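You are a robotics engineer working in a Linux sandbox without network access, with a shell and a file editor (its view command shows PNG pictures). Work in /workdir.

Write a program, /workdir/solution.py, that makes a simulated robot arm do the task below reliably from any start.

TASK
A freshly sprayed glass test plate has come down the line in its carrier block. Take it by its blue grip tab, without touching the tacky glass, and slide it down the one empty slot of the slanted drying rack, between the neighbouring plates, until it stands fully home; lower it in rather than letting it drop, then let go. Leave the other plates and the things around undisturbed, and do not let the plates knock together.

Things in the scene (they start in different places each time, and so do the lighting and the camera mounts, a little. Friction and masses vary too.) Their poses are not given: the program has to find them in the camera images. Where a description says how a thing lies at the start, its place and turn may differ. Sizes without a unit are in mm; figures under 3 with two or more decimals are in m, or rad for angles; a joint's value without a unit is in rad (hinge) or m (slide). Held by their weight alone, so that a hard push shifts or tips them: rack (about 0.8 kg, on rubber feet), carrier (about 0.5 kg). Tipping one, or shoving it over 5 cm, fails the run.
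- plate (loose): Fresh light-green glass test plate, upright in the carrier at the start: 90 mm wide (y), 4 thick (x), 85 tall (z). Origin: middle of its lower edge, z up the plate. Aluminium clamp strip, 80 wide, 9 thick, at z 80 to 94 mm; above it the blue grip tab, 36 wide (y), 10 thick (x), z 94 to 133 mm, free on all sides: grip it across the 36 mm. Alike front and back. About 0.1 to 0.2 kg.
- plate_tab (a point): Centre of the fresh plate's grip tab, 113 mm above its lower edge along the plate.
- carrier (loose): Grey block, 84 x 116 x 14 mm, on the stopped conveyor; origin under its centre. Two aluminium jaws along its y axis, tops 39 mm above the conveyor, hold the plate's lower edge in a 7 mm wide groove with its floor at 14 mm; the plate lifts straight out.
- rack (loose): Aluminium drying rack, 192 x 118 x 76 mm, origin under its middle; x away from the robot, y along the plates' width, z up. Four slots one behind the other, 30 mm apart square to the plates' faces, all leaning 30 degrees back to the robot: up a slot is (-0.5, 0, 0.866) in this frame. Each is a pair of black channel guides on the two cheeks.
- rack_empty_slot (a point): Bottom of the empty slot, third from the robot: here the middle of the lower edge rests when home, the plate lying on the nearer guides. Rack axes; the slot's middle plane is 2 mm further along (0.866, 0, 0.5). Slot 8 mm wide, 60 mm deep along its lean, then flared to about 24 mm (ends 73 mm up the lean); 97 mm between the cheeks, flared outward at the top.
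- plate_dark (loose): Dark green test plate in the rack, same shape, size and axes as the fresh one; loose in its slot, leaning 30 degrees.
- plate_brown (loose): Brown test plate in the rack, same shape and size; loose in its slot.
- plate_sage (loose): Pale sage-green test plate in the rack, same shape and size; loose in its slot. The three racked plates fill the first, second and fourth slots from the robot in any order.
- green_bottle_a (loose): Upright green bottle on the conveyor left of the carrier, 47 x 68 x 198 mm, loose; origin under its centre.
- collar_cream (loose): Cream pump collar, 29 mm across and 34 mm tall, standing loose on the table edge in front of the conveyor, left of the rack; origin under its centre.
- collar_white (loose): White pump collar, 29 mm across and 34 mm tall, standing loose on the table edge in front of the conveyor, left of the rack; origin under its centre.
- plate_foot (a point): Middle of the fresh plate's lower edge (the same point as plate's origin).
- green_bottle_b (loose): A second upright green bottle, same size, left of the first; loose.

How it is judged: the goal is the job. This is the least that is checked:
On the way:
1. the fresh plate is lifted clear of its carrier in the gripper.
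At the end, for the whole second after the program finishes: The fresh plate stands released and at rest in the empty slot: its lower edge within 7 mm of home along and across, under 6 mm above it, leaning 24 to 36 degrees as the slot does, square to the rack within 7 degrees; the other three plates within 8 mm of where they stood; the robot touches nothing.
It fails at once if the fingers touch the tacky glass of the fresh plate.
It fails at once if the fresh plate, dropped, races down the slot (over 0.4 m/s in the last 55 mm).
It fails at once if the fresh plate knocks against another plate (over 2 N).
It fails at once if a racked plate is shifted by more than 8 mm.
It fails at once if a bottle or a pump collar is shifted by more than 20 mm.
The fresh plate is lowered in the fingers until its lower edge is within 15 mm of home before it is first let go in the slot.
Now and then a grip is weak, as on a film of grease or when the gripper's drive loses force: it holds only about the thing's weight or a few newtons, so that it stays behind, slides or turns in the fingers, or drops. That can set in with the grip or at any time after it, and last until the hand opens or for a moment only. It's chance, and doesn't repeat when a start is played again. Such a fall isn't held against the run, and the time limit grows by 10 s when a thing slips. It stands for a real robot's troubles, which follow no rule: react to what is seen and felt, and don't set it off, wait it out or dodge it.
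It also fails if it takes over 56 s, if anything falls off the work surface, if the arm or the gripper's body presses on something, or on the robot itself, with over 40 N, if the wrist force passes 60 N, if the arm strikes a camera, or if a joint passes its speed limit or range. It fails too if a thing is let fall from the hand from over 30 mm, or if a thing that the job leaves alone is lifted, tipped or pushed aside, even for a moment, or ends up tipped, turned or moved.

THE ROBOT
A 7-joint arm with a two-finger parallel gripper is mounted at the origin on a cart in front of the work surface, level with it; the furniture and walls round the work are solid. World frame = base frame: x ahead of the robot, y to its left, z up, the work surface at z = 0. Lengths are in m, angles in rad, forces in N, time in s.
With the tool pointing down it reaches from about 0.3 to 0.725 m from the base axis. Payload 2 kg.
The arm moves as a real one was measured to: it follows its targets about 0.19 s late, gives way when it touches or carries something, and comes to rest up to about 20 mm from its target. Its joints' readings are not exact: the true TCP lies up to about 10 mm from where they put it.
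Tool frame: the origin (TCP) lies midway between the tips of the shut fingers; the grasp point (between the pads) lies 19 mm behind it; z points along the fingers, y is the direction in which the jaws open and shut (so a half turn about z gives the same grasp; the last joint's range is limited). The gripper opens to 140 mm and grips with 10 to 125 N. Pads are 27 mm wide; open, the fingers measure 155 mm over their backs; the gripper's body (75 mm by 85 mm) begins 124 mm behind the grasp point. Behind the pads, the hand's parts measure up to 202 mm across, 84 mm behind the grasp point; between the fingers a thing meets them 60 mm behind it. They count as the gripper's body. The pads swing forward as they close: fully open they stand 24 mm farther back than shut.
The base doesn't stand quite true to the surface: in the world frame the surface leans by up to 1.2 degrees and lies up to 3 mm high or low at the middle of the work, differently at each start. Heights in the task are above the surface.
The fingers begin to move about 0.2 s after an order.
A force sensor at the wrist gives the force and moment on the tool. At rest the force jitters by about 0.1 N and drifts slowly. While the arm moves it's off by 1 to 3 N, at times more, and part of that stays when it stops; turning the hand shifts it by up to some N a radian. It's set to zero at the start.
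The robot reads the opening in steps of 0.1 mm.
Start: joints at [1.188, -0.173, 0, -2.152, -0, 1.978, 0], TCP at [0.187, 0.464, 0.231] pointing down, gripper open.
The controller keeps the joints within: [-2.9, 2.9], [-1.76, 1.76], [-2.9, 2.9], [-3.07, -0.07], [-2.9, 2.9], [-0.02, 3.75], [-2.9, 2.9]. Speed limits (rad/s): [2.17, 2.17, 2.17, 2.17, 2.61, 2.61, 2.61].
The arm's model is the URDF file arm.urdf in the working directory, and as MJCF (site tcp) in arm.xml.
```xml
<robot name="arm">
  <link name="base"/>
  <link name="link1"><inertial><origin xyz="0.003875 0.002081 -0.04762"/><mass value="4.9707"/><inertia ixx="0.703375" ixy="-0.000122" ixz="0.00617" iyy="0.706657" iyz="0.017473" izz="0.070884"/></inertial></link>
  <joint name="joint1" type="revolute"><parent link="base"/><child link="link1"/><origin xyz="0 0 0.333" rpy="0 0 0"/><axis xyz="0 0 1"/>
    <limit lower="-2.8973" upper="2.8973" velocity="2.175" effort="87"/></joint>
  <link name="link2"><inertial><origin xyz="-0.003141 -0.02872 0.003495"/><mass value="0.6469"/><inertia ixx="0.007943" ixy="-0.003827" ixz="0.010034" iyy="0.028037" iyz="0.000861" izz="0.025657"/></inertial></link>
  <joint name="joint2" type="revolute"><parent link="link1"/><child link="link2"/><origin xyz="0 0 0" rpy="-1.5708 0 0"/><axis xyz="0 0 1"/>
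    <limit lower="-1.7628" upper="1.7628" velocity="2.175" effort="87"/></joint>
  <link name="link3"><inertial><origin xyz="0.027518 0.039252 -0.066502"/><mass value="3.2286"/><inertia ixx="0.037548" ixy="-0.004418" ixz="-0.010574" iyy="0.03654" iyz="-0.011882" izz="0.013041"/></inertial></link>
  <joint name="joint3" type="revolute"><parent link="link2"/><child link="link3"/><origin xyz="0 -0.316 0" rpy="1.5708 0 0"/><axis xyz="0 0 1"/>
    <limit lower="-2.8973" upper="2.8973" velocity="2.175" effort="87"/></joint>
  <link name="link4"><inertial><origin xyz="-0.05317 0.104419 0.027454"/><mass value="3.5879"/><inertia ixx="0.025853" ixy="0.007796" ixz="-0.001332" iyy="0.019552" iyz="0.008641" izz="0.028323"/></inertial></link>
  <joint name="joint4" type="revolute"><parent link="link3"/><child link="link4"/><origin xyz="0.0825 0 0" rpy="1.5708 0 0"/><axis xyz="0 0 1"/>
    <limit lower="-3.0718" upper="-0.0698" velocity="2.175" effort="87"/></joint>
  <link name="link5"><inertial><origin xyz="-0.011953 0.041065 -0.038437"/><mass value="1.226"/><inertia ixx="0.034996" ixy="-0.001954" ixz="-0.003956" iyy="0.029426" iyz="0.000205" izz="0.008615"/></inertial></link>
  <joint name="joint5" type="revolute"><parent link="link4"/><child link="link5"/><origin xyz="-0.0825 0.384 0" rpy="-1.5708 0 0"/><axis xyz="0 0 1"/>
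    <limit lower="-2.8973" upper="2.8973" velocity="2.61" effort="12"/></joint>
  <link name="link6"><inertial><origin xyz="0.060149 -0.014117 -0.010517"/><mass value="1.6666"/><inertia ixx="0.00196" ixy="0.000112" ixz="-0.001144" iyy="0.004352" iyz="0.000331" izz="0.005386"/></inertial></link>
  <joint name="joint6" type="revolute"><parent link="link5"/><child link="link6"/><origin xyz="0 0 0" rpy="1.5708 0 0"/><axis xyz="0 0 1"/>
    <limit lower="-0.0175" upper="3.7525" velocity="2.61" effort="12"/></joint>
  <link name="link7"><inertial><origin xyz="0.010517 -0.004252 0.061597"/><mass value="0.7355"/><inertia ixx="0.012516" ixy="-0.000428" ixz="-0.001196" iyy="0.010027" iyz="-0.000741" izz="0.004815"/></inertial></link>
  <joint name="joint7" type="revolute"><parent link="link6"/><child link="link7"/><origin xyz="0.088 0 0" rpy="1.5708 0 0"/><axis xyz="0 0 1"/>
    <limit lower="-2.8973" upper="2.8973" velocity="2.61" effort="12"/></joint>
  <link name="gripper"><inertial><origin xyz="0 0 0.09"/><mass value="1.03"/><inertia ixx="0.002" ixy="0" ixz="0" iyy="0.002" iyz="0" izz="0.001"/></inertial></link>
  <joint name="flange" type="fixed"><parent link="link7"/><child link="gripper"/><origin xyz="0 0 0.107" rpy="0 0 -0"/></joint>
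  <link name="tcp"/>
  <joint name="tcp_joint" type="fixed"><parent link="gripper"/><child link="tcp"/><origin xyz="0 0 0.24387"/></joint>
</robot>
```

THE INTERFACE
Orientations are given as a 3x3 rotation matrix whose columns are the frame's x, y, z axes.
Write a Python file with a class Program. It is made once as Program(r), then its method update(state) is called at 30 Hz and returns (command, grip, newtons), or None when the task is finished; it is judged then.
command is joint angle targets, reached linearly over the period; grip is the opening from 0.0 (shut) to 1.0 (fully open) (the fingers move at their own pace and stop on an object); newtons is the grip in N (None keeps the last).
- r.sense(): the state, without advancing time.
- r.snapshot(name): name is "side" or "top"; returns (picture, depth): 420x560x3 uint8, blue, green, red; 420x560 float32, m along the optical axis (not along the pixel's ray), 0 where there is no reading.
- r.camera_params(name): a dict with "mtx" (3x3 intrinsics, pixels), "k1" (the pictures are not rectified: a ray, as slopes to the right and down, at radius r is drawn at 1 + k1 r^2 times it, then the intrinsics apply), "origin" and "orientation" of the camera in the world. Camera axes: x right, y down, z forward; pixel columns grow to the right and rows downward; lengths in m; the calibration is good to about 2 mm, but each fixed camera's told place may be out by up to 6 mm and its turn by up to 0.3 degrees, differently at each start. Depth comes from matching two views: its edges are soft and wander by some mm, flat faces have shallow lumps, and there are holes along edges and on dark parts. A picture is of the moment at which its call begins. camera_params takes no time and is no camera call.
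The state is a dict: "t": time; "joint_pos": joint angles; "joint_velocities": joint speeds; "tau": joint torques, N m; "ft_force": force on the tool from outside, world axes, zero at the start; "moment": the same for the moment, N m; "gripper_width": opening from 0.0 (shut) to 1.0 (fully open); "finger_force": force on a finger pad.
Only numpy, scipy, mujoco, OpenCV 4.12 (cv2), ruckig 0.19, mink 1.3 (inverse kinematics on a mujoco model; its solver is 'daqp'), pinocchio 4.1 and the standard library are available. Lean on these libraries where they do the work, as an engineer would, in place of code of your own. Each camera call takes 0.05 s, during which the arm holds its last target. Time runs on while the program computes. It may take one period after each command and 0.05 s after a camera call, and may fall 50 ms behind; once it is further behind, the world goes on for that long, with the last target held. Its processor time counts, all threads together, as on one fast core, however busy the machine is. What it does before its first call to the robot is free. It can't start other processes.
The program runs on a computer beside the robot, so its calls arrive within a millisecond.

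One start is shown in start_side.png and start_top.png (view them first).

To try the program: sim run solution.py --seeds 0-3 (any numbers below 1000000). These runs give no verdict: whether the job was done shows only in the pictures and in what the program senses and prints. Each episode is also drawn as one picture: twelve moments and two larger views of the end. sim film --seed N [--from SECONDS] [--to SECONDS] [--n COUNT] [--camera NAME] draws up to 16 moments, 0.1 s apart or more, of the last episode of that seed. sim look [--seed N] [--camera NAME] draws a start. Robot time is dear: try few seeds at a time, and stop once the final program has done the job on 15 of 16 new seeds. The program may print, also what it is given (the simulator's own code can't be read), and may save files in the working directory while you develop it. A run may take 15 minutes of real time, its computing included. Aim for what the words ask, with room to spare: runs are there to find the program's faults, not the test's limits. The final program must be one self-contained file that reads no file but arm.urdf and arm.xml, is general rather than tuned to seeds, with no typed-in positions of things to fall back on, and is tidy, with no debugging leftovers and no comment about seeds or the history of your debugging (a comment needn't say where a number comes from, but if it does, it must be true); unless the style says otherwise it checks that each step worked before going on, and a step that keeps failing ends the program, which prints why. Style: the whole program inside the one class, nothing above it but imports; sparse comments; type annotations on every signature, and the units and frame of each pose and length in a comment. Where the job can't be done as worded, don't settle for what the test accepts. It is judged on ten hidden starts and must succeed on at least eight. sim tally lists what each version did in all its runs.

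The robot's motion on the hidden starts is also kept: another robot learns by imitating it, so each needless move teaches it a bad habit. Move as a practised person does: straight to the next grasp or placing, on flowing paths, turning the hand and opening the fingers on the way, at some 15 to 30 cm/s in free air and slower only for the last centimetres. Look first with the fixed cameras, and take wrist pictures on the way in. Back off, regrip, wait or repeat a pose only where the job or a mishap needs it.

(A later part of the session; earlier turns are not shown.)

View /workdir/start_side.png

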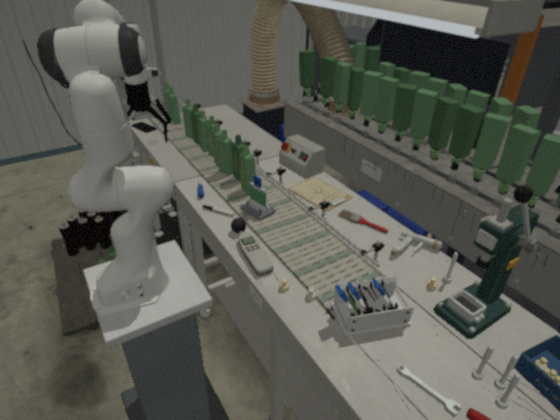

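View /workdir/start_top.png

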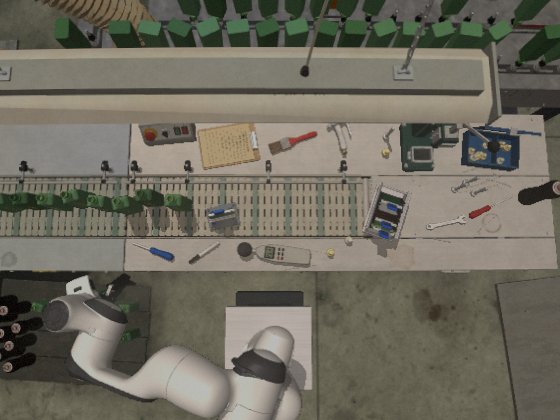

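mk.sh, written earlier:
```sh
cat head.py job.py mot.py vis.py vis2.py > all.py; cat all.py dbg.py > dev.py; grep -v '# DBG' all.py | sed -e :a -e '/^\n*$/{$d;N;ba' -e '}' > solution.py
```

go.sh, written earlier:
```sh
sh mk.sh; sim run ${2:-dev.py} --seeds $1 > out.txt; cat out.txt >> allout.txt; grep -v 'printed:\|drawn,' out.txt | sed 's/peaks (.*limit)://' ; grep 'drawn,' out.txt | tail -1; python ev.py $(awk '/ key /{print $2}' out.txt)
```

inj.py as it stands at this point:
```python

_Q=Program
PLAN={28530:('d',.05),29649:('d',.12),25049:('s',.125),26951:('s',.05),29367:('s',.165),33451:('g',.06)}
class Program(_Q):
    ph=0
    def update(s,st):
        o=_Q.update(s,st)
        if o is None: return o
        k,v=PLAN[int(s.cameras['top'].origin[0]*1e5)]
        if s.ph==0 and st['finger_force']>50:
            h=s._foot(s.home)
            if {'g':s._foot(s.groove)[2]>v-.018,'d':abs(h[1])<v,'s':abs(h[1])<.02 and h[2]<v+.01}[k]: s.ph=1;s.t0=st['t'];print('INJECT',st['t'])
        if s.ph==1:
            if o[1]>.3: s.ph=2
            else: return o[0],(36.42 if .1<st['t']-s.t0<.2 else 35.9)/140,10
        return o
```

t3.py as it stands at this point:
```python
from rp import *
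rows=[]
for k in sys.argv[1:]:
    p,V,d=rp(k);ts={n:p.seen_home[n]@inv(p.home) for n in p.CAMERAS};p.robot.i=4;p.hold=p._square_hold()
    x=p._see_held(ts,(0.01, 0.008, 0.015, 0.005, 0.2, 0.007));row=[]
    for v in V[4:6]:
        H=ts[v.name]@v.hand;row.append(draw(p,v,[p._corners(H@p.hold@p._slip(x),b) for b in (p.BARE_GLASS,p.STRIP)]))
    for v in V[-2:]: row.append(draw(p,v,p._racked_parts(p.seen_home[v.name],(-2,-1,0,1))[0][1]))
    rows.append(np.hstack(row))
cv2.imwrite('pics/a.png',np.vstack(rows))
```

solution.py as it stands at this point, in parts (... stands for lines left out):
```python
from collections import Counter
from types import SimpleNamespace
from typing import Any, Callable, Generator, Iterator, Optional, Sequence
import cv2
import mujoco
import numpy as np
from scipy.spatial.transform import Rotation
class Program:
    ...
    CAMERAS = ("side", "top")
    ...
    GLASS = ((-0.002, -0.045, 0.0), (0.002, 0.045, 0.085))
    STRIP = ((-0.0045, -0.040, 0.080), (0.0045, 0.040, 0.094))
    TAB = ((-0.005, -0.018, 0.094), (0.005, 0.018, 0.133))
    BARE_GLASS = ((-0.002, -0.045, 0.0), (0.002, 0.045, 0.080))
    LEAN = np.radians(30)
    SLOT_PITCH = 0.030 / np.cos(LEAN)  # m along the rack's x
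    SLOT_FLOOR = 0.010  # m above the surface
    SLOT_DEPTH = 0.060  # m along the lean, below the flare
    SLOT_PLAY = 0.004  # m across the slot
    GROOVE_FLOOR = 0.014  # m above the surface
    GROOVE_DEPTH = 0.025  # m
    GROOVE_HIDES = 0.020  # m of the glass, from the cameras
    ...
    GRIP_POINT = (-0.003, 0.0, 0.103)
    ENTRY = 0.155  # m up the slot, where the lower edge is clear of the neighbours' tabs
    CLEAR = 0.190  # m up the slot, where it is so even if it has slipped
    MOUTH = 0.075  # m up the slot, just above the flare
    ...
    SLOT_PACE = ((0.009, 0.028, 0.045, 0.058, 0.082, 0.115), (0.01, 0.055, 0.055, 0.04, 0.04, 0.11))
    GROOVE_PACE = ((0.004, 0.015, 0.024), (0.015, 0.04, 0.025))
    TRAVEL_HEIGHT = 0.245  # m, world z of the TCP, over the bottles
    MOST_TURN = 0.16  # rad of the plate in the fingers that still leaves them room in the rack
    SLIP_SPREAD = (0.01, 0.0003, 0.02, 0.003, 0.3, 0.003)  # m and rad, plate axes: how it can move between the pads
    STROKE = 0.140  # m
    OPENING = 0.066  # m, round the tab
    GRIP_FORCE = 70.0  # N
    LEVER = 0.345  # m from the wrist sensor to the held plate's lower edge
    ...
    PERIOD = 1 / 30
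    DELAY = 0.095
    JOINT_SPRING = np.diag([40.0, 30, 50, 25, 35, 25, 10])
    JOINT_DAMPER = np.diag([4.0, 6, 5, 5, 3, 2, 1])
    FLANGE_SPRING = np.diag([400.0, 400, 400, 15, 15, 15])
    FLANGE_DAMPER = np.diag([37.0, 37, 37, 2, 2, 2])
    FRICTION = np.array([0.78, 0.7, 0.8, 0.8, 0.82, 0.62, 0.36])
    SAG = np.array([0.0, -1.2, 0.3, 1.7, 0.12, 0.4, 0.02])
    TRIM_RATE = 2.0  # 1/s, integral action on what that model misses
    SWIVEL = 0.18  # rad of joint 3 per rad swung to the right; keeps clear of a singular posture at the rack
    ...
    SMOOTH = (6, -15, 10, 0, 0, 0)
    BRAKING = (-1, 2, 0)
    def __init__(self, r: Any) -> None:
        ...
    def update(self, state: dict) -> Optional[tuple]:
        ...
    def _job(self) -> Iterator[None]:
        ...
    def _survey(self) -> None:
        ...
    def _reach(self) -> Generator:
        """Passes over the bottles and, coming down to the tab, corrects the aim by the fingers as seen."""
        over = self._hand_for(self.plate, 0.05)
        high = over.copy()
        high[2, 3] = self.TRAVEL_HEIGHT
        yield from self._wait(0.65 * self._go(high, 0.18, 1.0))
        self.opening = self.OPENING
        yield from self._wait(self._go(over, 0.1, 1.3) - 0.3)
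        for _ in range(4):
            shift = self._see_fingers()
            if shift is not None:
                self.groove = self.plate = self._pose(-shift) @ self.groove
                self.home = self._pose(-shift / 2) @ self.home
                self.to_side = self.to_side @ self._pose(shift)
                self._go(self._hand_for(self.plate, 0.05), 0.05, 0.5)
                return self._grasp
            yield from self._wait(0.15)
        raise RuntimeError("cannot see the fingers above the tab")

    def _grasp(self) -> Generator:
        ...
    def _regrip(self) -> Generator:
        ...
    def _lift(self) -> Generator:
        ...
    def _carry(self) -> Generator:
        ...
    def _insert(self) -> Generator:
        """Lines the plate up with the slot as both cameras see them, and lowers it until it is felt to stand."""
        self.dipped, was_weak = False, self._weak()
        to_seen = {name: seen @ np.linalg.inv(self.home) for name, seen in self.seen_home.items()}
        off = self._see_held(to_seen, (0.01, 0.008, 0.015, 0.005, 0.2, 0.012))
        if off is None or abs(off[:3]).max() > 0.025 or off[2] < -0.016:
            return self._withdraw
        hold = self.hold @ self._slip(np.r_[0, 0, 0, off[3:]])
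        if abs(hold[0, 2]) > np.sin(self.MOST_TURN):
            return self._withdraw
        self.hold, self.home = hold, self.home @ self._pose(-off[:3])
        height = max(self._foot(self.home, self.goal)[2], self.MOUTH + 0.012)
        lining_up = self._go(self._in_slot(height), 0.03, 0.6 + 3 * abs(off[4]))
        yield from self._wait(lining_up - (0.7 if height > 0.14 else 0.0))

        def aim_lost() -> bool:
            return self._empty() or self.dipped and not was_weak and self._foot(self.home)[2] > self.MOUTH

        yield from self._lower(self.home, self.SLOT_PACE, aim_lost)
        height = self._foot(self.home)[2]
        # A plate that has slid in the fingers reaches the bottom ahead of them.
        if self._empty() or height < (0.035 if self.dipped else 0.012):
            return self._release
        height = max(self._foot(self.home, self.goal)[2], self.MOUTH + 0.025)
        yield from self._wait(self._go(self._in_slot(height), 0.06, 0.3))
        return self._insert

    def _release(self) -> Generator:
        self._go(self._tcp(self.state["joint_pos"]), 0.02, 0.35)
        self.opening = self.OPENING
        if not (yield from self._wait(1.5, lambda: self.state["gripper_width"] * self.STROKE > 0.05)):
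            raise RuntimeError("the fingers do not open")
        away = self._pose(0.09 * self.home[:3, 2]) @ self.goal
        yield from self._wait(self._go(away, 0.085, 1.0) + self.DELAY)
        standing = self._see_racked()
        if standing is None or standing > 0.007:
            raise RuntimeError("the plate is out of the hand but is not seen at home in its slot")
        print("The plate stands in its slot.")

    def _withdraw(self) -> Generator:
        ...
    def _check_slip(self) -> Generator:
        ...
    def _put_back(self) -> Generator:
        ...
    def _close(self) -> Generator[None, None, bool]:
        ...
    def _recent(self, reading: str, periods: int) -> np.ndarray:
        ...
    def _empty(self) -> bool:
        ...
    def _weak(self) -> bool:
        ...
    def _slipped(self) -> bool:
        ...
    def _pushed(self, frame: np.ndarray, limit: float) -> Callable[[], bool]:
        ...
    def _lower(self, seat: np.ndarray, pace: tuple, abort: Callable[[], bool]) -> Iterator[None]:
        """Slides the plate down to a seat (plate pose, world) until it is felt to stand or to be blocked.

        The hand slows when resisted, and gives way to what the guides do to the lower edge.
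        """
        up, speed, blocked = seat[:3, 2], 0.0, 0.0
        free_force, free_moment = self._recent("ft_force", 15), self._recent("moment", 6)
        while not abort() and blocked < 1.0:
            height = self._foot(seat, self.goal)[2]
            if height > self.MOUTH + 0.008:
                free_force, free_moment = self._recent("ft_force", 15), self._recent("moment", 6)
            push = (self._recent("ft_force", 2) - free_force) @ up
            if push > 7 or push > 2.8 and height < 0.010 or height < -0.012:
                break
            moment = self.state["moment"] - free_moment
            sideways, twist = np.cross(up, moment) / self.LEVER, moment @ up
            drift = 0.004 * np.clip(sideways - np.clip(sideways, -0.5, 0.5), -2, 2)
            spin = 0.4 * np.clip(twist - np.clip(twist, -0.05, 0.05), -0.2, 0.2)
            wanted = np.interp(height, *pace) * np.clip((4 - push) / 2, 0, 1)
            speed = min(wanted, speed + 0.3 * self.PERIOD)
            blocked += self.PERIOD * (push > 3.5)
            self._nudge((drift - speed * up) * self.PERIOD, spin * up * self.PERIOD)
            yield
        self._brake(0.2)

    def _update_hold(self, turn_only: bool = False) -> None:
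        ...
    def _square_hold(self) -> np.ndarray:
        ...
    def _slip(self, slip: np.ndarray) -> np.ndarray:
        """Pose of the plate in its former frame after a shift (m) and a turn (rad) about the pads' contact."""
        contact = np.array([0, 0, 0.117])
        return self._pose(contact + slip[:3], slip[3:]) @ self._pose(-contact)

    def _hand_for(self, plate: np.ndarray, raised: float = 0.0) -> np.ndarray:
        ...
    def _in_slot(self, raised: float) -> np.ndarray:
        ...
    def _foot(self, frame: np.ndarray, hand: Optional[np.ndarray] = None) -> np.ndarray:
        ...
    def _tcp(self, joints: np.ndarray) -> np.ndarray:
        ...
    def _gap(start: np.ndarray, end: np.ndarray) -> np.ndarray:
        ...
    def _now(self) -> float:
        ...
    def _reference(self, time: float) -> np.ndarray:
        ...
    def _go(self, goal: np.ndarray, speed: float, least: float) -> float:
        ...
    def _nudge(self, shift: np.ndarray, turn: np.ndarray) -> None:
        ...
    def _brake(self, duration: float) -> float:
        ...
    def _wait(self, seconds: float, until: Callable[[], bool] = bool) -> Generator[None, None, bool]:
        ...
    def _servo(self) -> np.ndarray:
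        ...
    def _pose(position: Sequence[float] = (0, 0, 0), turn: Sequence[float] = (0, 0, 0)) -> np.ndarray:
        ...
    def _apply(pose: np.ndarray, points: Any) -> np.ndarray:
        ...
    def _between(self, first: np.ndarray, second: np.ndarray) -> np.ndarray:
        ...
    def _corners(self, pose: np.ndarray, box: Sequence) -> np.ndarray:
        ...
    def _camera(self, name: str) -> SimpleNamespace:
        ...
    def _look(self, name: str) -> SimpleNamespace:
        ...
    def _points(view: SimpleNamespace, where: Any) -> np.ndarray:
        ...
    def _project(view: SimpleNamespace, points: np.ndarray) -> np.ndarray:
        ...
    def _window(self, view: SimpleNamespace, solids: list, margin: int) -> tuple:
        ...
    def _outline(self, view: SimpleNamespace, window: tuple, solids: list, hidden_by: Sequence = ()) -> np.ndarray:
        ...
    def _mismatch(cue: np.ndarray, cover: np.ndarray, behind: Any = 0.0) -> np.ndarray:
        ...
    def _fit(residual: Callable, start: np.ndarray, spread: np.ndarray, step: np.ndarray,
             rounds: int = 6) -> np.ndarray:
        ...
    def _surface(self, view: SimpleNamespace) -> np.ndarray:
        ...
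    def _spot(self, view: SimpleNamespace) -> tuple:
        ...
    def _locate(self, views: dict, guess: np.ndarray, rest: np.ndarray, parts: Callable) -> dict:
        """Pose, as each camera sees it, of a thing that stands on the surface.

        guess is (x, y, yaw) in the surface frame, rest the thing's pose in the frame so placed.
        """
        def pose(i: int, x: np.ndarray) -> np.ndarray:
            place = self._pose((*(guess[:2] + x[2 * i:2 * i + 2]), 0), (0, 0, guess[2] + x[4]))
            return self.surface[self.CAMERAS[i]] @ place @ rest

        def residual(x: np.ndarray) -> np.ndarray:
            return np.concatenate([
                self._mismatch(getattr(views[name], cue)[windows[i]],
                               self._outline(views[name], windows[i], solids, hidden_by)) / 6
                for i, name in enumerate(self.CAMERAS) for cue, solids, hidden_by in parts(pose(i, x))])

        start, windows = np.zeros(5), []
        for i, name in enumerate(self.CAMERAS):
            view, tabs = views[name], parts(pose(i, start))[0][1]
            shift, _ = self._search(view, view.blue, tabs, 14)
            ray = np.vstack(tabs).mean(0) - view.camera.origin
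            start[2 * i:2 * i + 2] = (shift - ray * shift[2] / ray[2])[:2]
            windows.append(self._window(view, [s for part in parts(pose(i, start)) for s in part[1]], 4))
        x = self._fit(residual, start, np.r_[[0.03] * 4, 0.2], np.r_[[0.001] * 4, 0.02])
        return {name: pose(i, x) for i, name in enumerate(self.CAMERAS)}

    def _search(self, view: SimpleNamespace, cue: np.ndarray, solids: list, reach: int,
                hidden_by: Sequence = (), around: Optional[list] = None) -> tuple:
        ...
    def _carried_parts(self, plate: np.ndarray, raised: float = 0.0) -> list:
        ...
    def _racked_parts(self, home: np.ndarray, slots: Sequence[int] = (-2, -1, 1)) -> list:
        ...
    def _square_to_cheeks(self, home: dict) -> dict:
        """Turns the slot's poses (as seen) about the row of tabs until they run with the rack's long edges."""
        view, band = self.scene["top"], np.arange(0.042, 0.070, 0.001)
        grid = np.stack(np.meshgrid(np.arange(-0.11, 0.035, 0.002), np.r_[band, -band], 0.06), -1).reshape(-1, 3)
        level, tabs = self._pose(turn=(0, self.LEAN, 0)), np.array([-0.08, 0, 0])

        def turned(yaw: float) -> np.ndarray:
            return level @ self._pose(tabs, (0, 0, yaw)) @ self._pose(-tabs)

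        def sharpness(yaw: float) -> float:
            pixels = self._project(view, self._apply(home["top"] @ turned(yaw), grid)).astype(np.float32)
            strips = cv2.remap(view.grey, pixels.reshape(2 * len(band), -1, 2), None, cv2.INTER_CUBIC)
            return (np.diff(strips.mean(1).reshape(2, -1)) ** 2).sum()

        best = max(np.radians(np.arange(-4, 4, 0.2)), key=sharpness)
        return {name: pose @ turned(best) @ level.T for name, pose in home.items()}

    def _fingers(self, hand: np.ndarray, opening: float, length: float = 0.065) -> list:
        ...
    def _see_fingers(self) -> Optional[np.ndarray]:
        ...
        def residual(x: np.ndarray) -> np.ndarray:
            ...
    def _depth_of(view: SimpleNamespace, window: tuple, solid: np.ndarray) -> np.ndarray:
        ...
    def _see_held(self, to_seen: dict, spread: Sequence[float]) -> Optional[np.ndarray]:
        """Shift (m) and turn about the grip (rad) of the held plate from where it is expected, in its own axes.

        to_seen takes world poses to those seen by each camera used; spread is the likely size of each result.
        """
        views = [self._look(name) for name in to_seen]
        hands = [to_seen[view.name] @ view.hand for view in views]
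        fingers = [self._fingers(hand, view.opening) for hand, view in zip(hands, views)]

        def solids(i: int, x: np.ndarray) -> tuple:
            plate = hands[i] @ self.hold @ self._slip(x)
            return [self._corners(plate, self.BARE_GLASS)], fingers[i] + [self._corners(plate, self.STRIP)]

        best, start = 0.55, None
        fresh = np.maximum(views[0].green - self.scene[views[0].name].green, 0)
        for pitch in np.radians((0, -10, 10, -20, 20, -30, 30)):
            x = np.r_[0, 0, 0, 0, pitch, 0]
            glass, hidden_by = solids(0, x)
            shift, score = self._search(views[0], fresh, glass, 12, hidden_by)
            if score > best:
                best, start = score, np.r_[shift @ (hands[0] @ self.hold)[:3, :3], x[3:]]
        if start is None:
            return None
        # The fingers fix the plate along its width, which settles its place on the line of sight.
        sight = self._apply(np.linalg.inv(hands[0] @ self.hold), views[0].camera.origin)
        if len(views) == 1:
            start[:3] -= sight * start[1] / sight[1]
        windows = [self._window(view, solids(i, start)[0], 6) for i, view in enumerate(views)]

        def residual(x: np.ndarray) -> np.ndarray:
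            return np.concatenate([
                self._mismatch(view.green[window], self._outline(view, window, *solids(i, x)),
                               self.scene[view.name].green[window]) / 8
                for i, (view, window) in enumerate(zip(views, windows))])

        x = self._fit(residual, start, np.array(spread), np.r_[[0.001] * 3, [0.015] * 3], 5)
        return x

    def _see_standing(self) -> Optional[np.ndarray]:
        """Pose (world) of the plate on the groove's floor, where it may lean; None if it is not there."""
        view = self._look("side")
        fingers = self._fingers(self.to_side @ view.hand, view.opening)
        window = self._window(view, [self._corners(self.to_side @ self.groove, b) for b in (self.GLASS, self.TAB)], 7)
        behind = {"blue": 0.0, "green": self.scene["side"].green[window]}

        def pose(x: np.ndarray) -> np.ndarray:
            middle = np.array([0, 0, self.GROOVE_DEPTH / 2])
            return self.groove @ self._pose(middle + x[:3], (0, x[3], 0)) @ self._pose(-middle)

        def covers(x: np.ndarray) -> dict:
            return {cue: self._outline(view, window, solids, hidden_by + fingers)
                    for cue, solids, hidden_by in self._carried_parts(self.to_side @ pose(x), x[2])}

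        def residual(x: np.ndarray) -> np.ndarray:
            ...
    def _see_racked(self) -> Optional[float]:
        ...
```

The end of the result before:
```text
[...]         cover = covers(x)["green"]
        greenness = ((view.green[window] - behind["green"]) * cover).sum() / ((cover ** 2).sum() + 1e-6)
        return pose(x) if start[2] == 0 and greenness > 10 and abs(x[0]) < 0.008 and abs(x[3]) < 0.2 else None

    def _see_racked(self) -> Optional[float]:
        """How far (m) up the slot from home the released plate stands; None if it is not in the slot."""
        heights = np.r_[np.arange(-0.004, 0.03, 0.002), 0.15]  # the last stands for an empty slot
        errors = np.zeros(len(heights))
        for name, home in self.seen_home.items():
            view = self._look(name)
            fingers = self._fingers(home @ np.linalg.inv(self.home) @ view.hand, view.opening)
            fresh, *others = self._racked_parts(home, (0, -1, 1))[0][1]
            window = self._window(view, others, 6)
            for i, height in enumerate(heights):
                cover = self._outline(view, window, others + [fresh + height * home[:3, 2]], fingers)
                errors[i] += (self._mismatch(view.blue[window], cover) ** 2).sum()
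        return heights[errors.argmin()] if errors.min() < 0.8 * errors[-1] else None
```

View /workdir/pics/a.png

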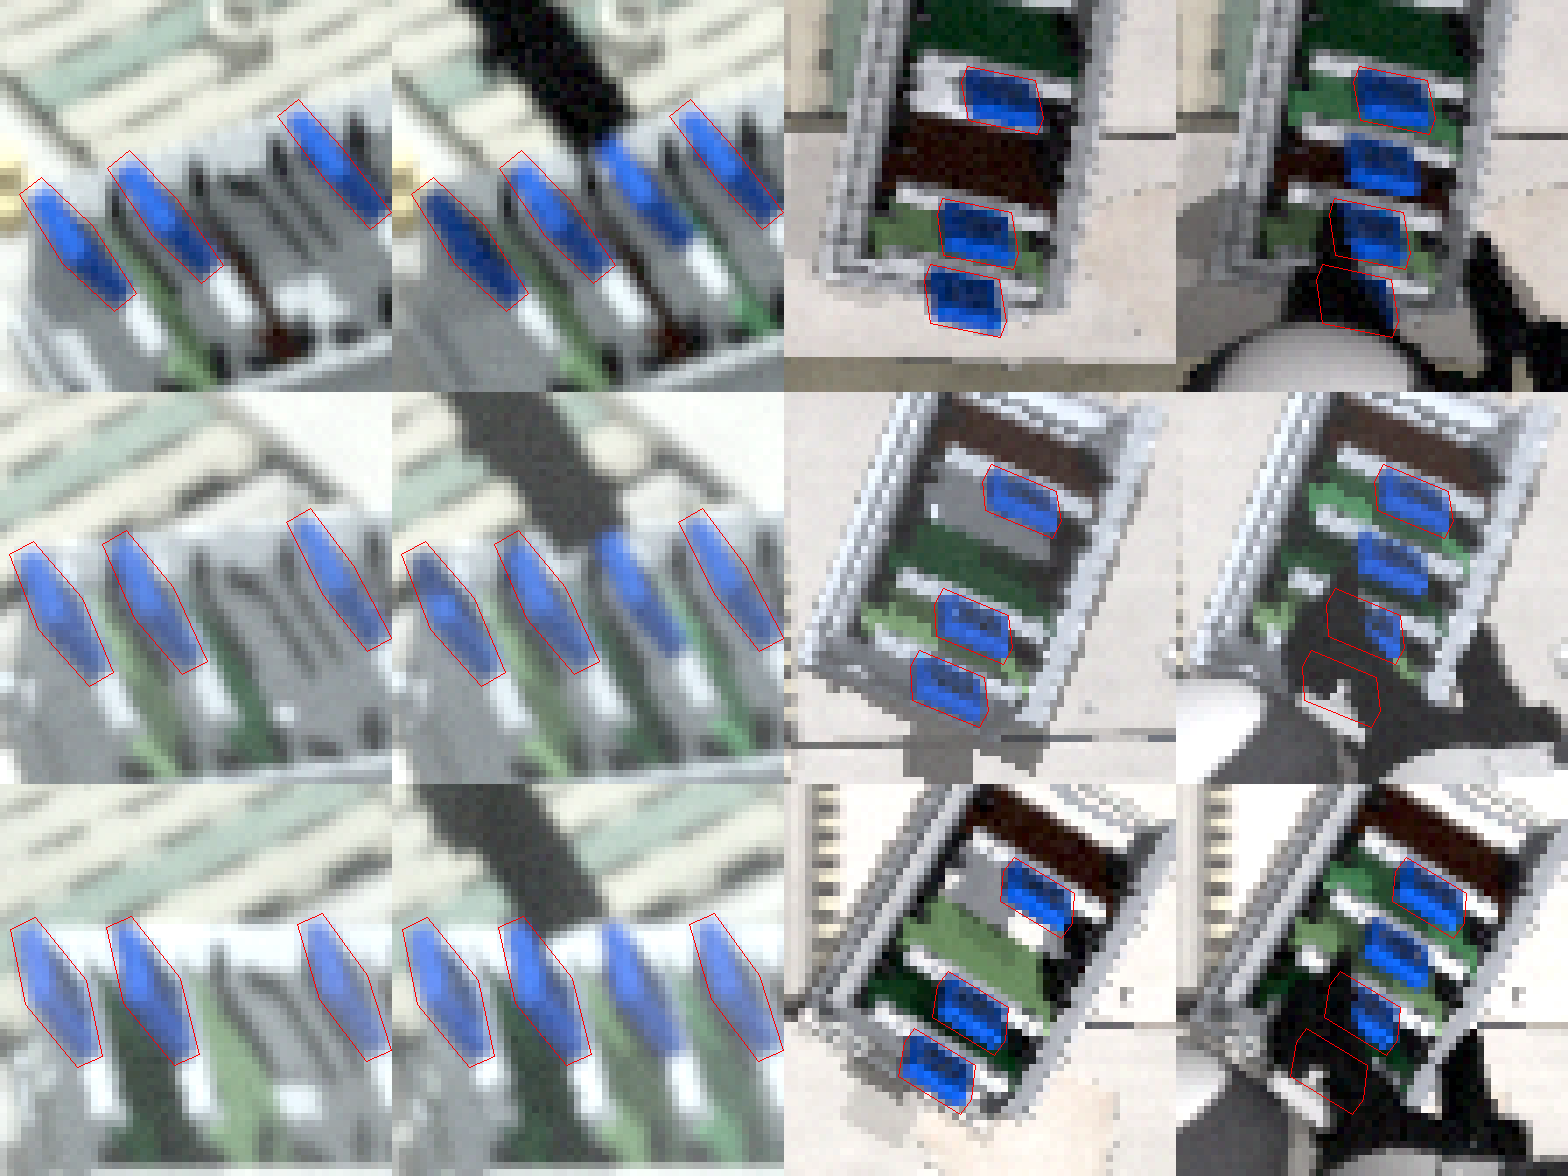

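```bash
cd /workdir; python - <<'E'
def sub(f,*pairs):
    s=open(f).read()
    for a,b in pairs:
        assert a in s,a
        s=s.replace(a,b)
    open(f,'w').write(s)
sub('vis2.py',('''        x = self._fit(residual, start, np.array(spread), np.r_[[0.001] * 3, [0.015] * 3], 5)
        print('held %.2f %.2f' % (self._now(), best), x[:3] * 1e3, np.degrees(x[3:]))  # DBG
        return x
''','''        return self._fit(residual, start, np.array(spread), np.r_[[0.001] * 3, [0.015] * 3], 5)
'''),('''        # The fingers fix the plate along its width, which settles its place on the line of sight.
        sight = self._apply(np.linalg.inv(hands[0] @ self.hold), views[0].camera.origin)
        if len(views) == 1:
''','''        if len(views) == 1:
            # The fingers fix the plate along its width, which settles its place on the line of sight.
            sight = self._apply(np.linalg.inv(hands[0] @ self.hold), views[0].camera.origin)
'''),("        def pose(x: np.ndarray) -> np.ndarray:\n",'''        def pose(x: np.ndarray) -> np.ndarray:
            """World pose for a shift (m) and a lean (rad) in the groove's axes."""
'''))
sub('vis.py',('''        view, band = self.scene''','''        # Sample points along both cheeks' tops: m from the slot's bottom, rack axes.
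        view, band = self.scene'''),("        def pose(i: int, x: np.ndarray) -> np.ndarray:\n",'''        def pose(i: int, x: np.ndarray) -> np.ndarray:
            """As seen by camera i; x holds a shift (m) for each camera and a common yaw (rad), surface frame."""
'''))
sub('job.py',("np.array([0, 0, 0.117])","np.array([0, 0, 0.117])  # m, plate frame"),("(0.01, 0.008, 0.015, 0.005, 0.2, 0.012))\n","self.AIM_SPREAD)\n        print('off', None if off is None else off * 1e3)  # DBG\n"),("over = self._hand_for(self.plate, 0.05)","over = self._hand_for(self.plate, 0.05)  # TCP pose, world"),("self.home[:3, 2]) @ self.goal\n","self.home[:3, 2]) @ self.goal  # TCP pose, world\n"),("-2, 2)\n","-2, 2)  # m/s, world axes\n"),("-0.2, 0.2)\n","-0.2, 0.2)  # rad/s about up\n"),("self.MOUTH + 0.012)","self.MOUTH + 0.012)  # m up the slot"))
sub('head.py',("\n\n    STROKE","\n    AIM_SPREAD = (0.01, 0.008, 0.015, 0.005, 0.2, 0.012)  # the same for how far it can be off over the rack\n\n    STROKE"))
sub('inj.py',("28530:('d',.05),29649:('d',.12)","28530:('s',.14),29649:('s',.15)"),("if o[1]>.3: s.ph=2","if o[1]>.3 or v>.13 and st['t']-s.t0>(.19 if v>.145 else .09): s.ph=2"))
E
sh mk.sh; cat dev.py inj.py > devinj.py; sh go.sh 16-18 devinj.py| grep -v '_reach\|cheeks\|fingers\|grip '; awk 'length>120' solution.py; grep -n 'print\|DBG\|seed' solution.py
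```

```text
seed 16: ran (15.72 s, 0.07 s of it while the program computed)
   {'wrist_N': 3.51, 'joint_speed': 0.49}
    3.52 _grasp
    4.88 _lift
    5.58 _carry
    7.52 _insert
    off [ 0.9  3.6  1.3 -0.8 -3.6  5.1]
    INJECT 7.95
    end 8.18 True [ -0.2  -0.3 123.3] 11.839889158727601
    8.48 _insert
    off [-1.5 -0.1 -0.2  1.5 -8.5  5.3]
    end 12.75 False [ 3.9 -0.9  1.8] 69.10595668276073
    12.75 _release
    racked -2.0 0.3953459013866443
    The plate stands in its slot.
    key 28530
seed 17: ran (14.75 s)
   {'wrist_N': 3.45, 'joint_speed': 0.52}
    3.32 _grasp
    4.68 _lift
    5.35 _carry
    7.35 _insert
    off [-2.9  5.2  5.5  0.8 -7.2  7.3]
    INJECT 7.5833
    end 7.82 True [  1.3   1.5 149.6] 13.83607215219612
    8.12 _insert
    off [ -1.9  -0.4  -2.    3.4  64.4 -19.7]
    end 11.78 False [ 3.7 -0.3  4. ] 70.35981640481623
    11.78 _release
    racked -2.0 0.4489400293304376
    The plate stands in its slot.
    key 29649
seed 18: ran (31.04 s, 0.06 s of it while the program computed)
   {'wrist_N': 6.3, 'joint_speed': 0.66}
    2.98 _grasp
    4.35 _lift
    5.02 _carry
    7.45 _insert
    off [-1.8 10.8  2.2  0.1 -9.1 -3.4]
    INJECT 8.05
    end 8.28 True [  1.1  -1.  106.1] 13.21556091774255
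    8.62 _insert
    off [ -6.    1.4  -7.1   1.8 161.2  -7.8]
    end 11.38 True [11.6 -0.6 74.6] 3.4177663922309875
    11.88 _insert
    off [ -0.3  -0.1  -2.1   1.4 124.4 -22.8]
    11.98 _withdraw
    12.68 _put_back
    putback [3.8 0.9 2.1]
    standing 18.0 23.580006 0.0 [-0.2  3.9  0.  35.3]
    18.00 _regrip
    standing 18.75 23.251675 0.0 [-0.2  4.2  0.   8.8]
    19.38 _grasp
    20.75 _lift
    21.42 _carry
    23.98 _insert
    off [ 12.7  -1.4   7.5  -0.1  24.7 -14.5]
    end 28.02 False [ 3.6 -0.8  2.1] 68.71477277847589
    28.02 _release
    racked -2.0 0.5014140917044461
    The plate stands in its slot.
    key 25049
3 run
seed 18 drawn, picture: /workdir/pics/film_78_18.png
28530 side moved [0.1 0.2 0.2] fresh [ 0.2 -0.3 -0.2] top moved [2.6 0.6] fresh [ 0.2 -1.4  0.4] vmax j7 -1.25 at 6.8
29649 side moved [0.1 0.  0.1] fresh [0.1 0.  0.1] top moved [3.3 0.3] fresh [-0.   0.2 -0.1] vmax j1 -1.13 at 1.9
25049 side moved [0.4 0.1 0.4] fresh [ 0.1 -0.3 -0.2] top moved [0.6 0.5] fresh [ 0.2 -0.1  0. ] vmax j5 1.72 at 19.0
104:            print(f"Stopped: {reason}.")
230:        print("The plate stands in its slot.")
```

```bash
cd /workdir; sim run solution.py --seeds 500-515 > fin.txt; grep -v 'printed:\|drawn,' fin.txt | sed 's/peaks (.*limit)://' | paste - - -; python - <<'E'
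import cv2,numpy as np
ims=[]
for l in open('fin.txt'):
    if 'drawn' in l:
        im=cv2.imread(l.split()[-1]);a=np.hstack([cv2.resize(im[850:975,345:470],(200,200)),cv2.resize(im[925:1075,920:1070],(200,200))]);cv2.putText(a,l.split()[1],(2,14),0,.5,(0,0,255));ims.append(a)
print(len(ims));cv2.imwrite('pics/a.png',np.vstack([np.hstack(ims[i:i+4]) for i in range(0,len(ims),4)]))
E
```

View /workdir/pics/a.png

```text
seed 500: ran (14.57 s, 0.09 s of it while the program computed)	   {'wrist_N': 1.97, 'joint_speed': 0.5}	    The plate stands in its slot.
seed 501: ran (14.22 s)	   {'wrist_N': 2.31, 'joint_speed': 0.52}	    The plate stands in its slot.
seed 502: ran (14.44 s, 0.06 s of it while the program computed)	   {'wrist_N': 2.77, 'joint_speed': 0.51}	    The plate stands in its slot.
seed 503: ran (14.62 s, 0.07 s of it while the program computed)	   {'wrist_N': 3.21, 'joint_speed': 0.46}	    The plate stands in its slot.
seed 504: ran (14.7 s, 0.05 s of it while the program computed)	   {'wrist_N': 2.64, 'joint_speed': 0.49}	    The plate stands in its slot.
seed 505: ran (14.63 s, 0.05 s of it while the program computed)	   {'wrist_N': 1.93, 'joint_speed': 0.42}	    The plate stands in its slot.
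seed 506: ran (14.35 s, 0.07 s of it while the program computed)	   {'wrist_N': 3.39, 'joint_speed': 0.46}	    The plate stands in its slot.
seed 507: ran (14.13 s, 0.05 s of it while the program computed)	   {'wrist_N': 2.53, 'joint_speed': 0.5}	    The plate stands in its slot.
seed 508: ran (14.31 s, 0.06 s of it while the program computed)	   {'wrist_N': 3.12, 'joint_speed': 0.52}	    The plate stands in its slot.
seed 509: ran (14.52 s, 0.07 s of it while the program computed)	   {'wrist_N': 2.87, 'joint_speed': 0.45}	    The plate stands in its slot.
seed 510: ran (14.37 s, 0.06 s of it while the program computed)	   {'wrist_N': 2.51, 'joint_speed': 0.49}	    The plate stands in its slot.
seed 511: ran (14.75 s, 0.13 s of it while the program computed)	   {'wrist_N': 3.01, 'joint_speed': 0.43}	    The plate stands in its slot.
seed 512: ran (14.85 s)	   {'wrist_N': 2.28, 'joint_speed': 0.43}	    The plate stands in its slot.
seed 513: ran (14.32 s, 0.07 s of it while the program computed)	   {'wrist_N': 2.74, 'joint_speed': 0.46}	    The plate stands in its slot.
seed 514: ran (14.56 s, 0.11 s of it while the program computed)	   {'wrist_N': 2.15, 'joint_speed': 0.47}	    The plate stands in its slot.
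seed 515: ran (14.67 s, 0.05 s of it while the program computed)	   {'wrist_N': 2.89, 'joint_speed': 0.47}	    The plate stands in its slot.
16 run		
16
```

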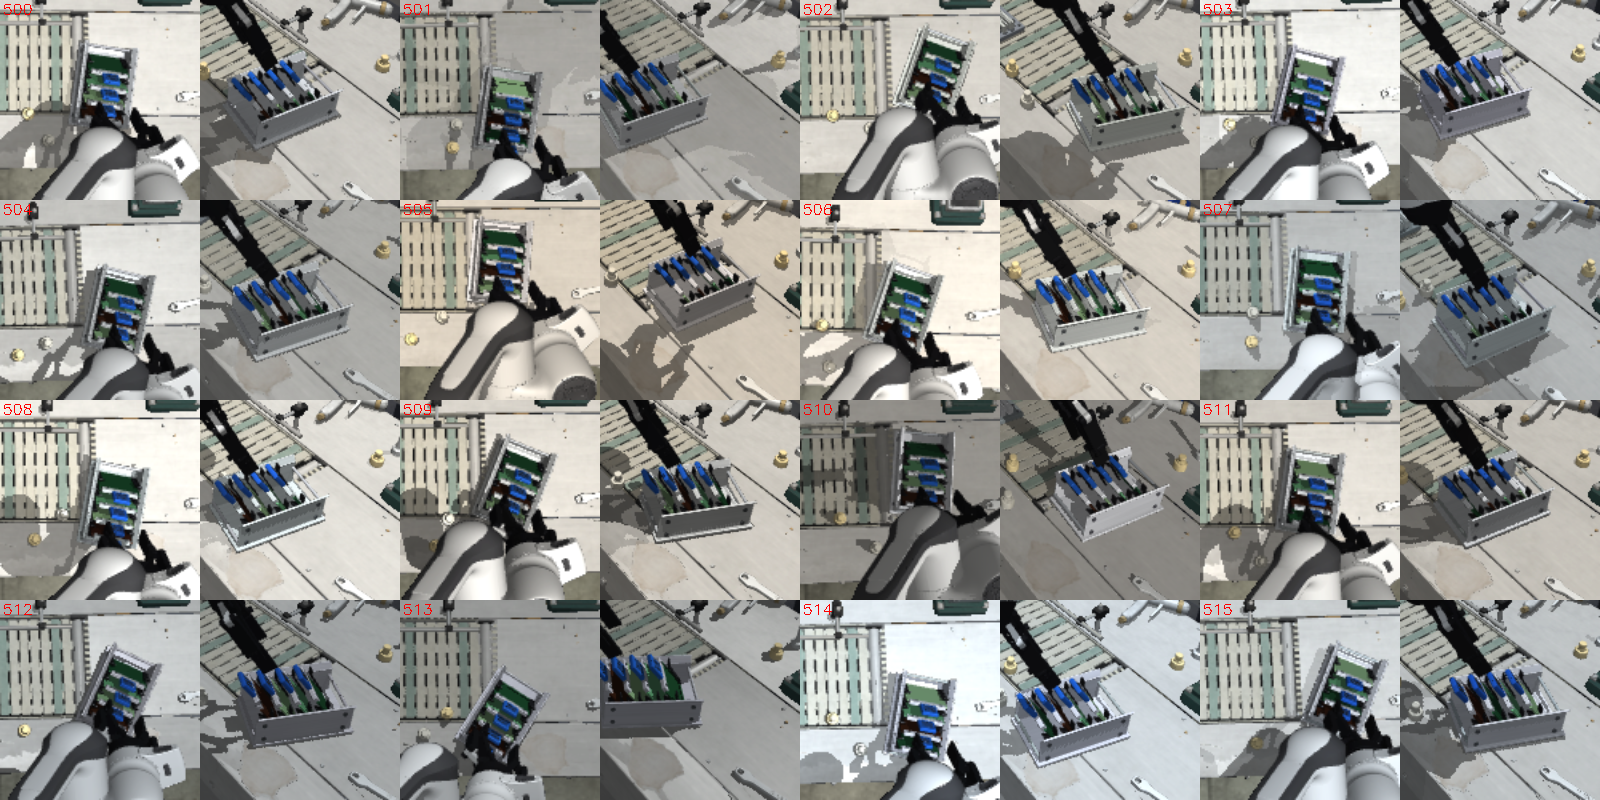

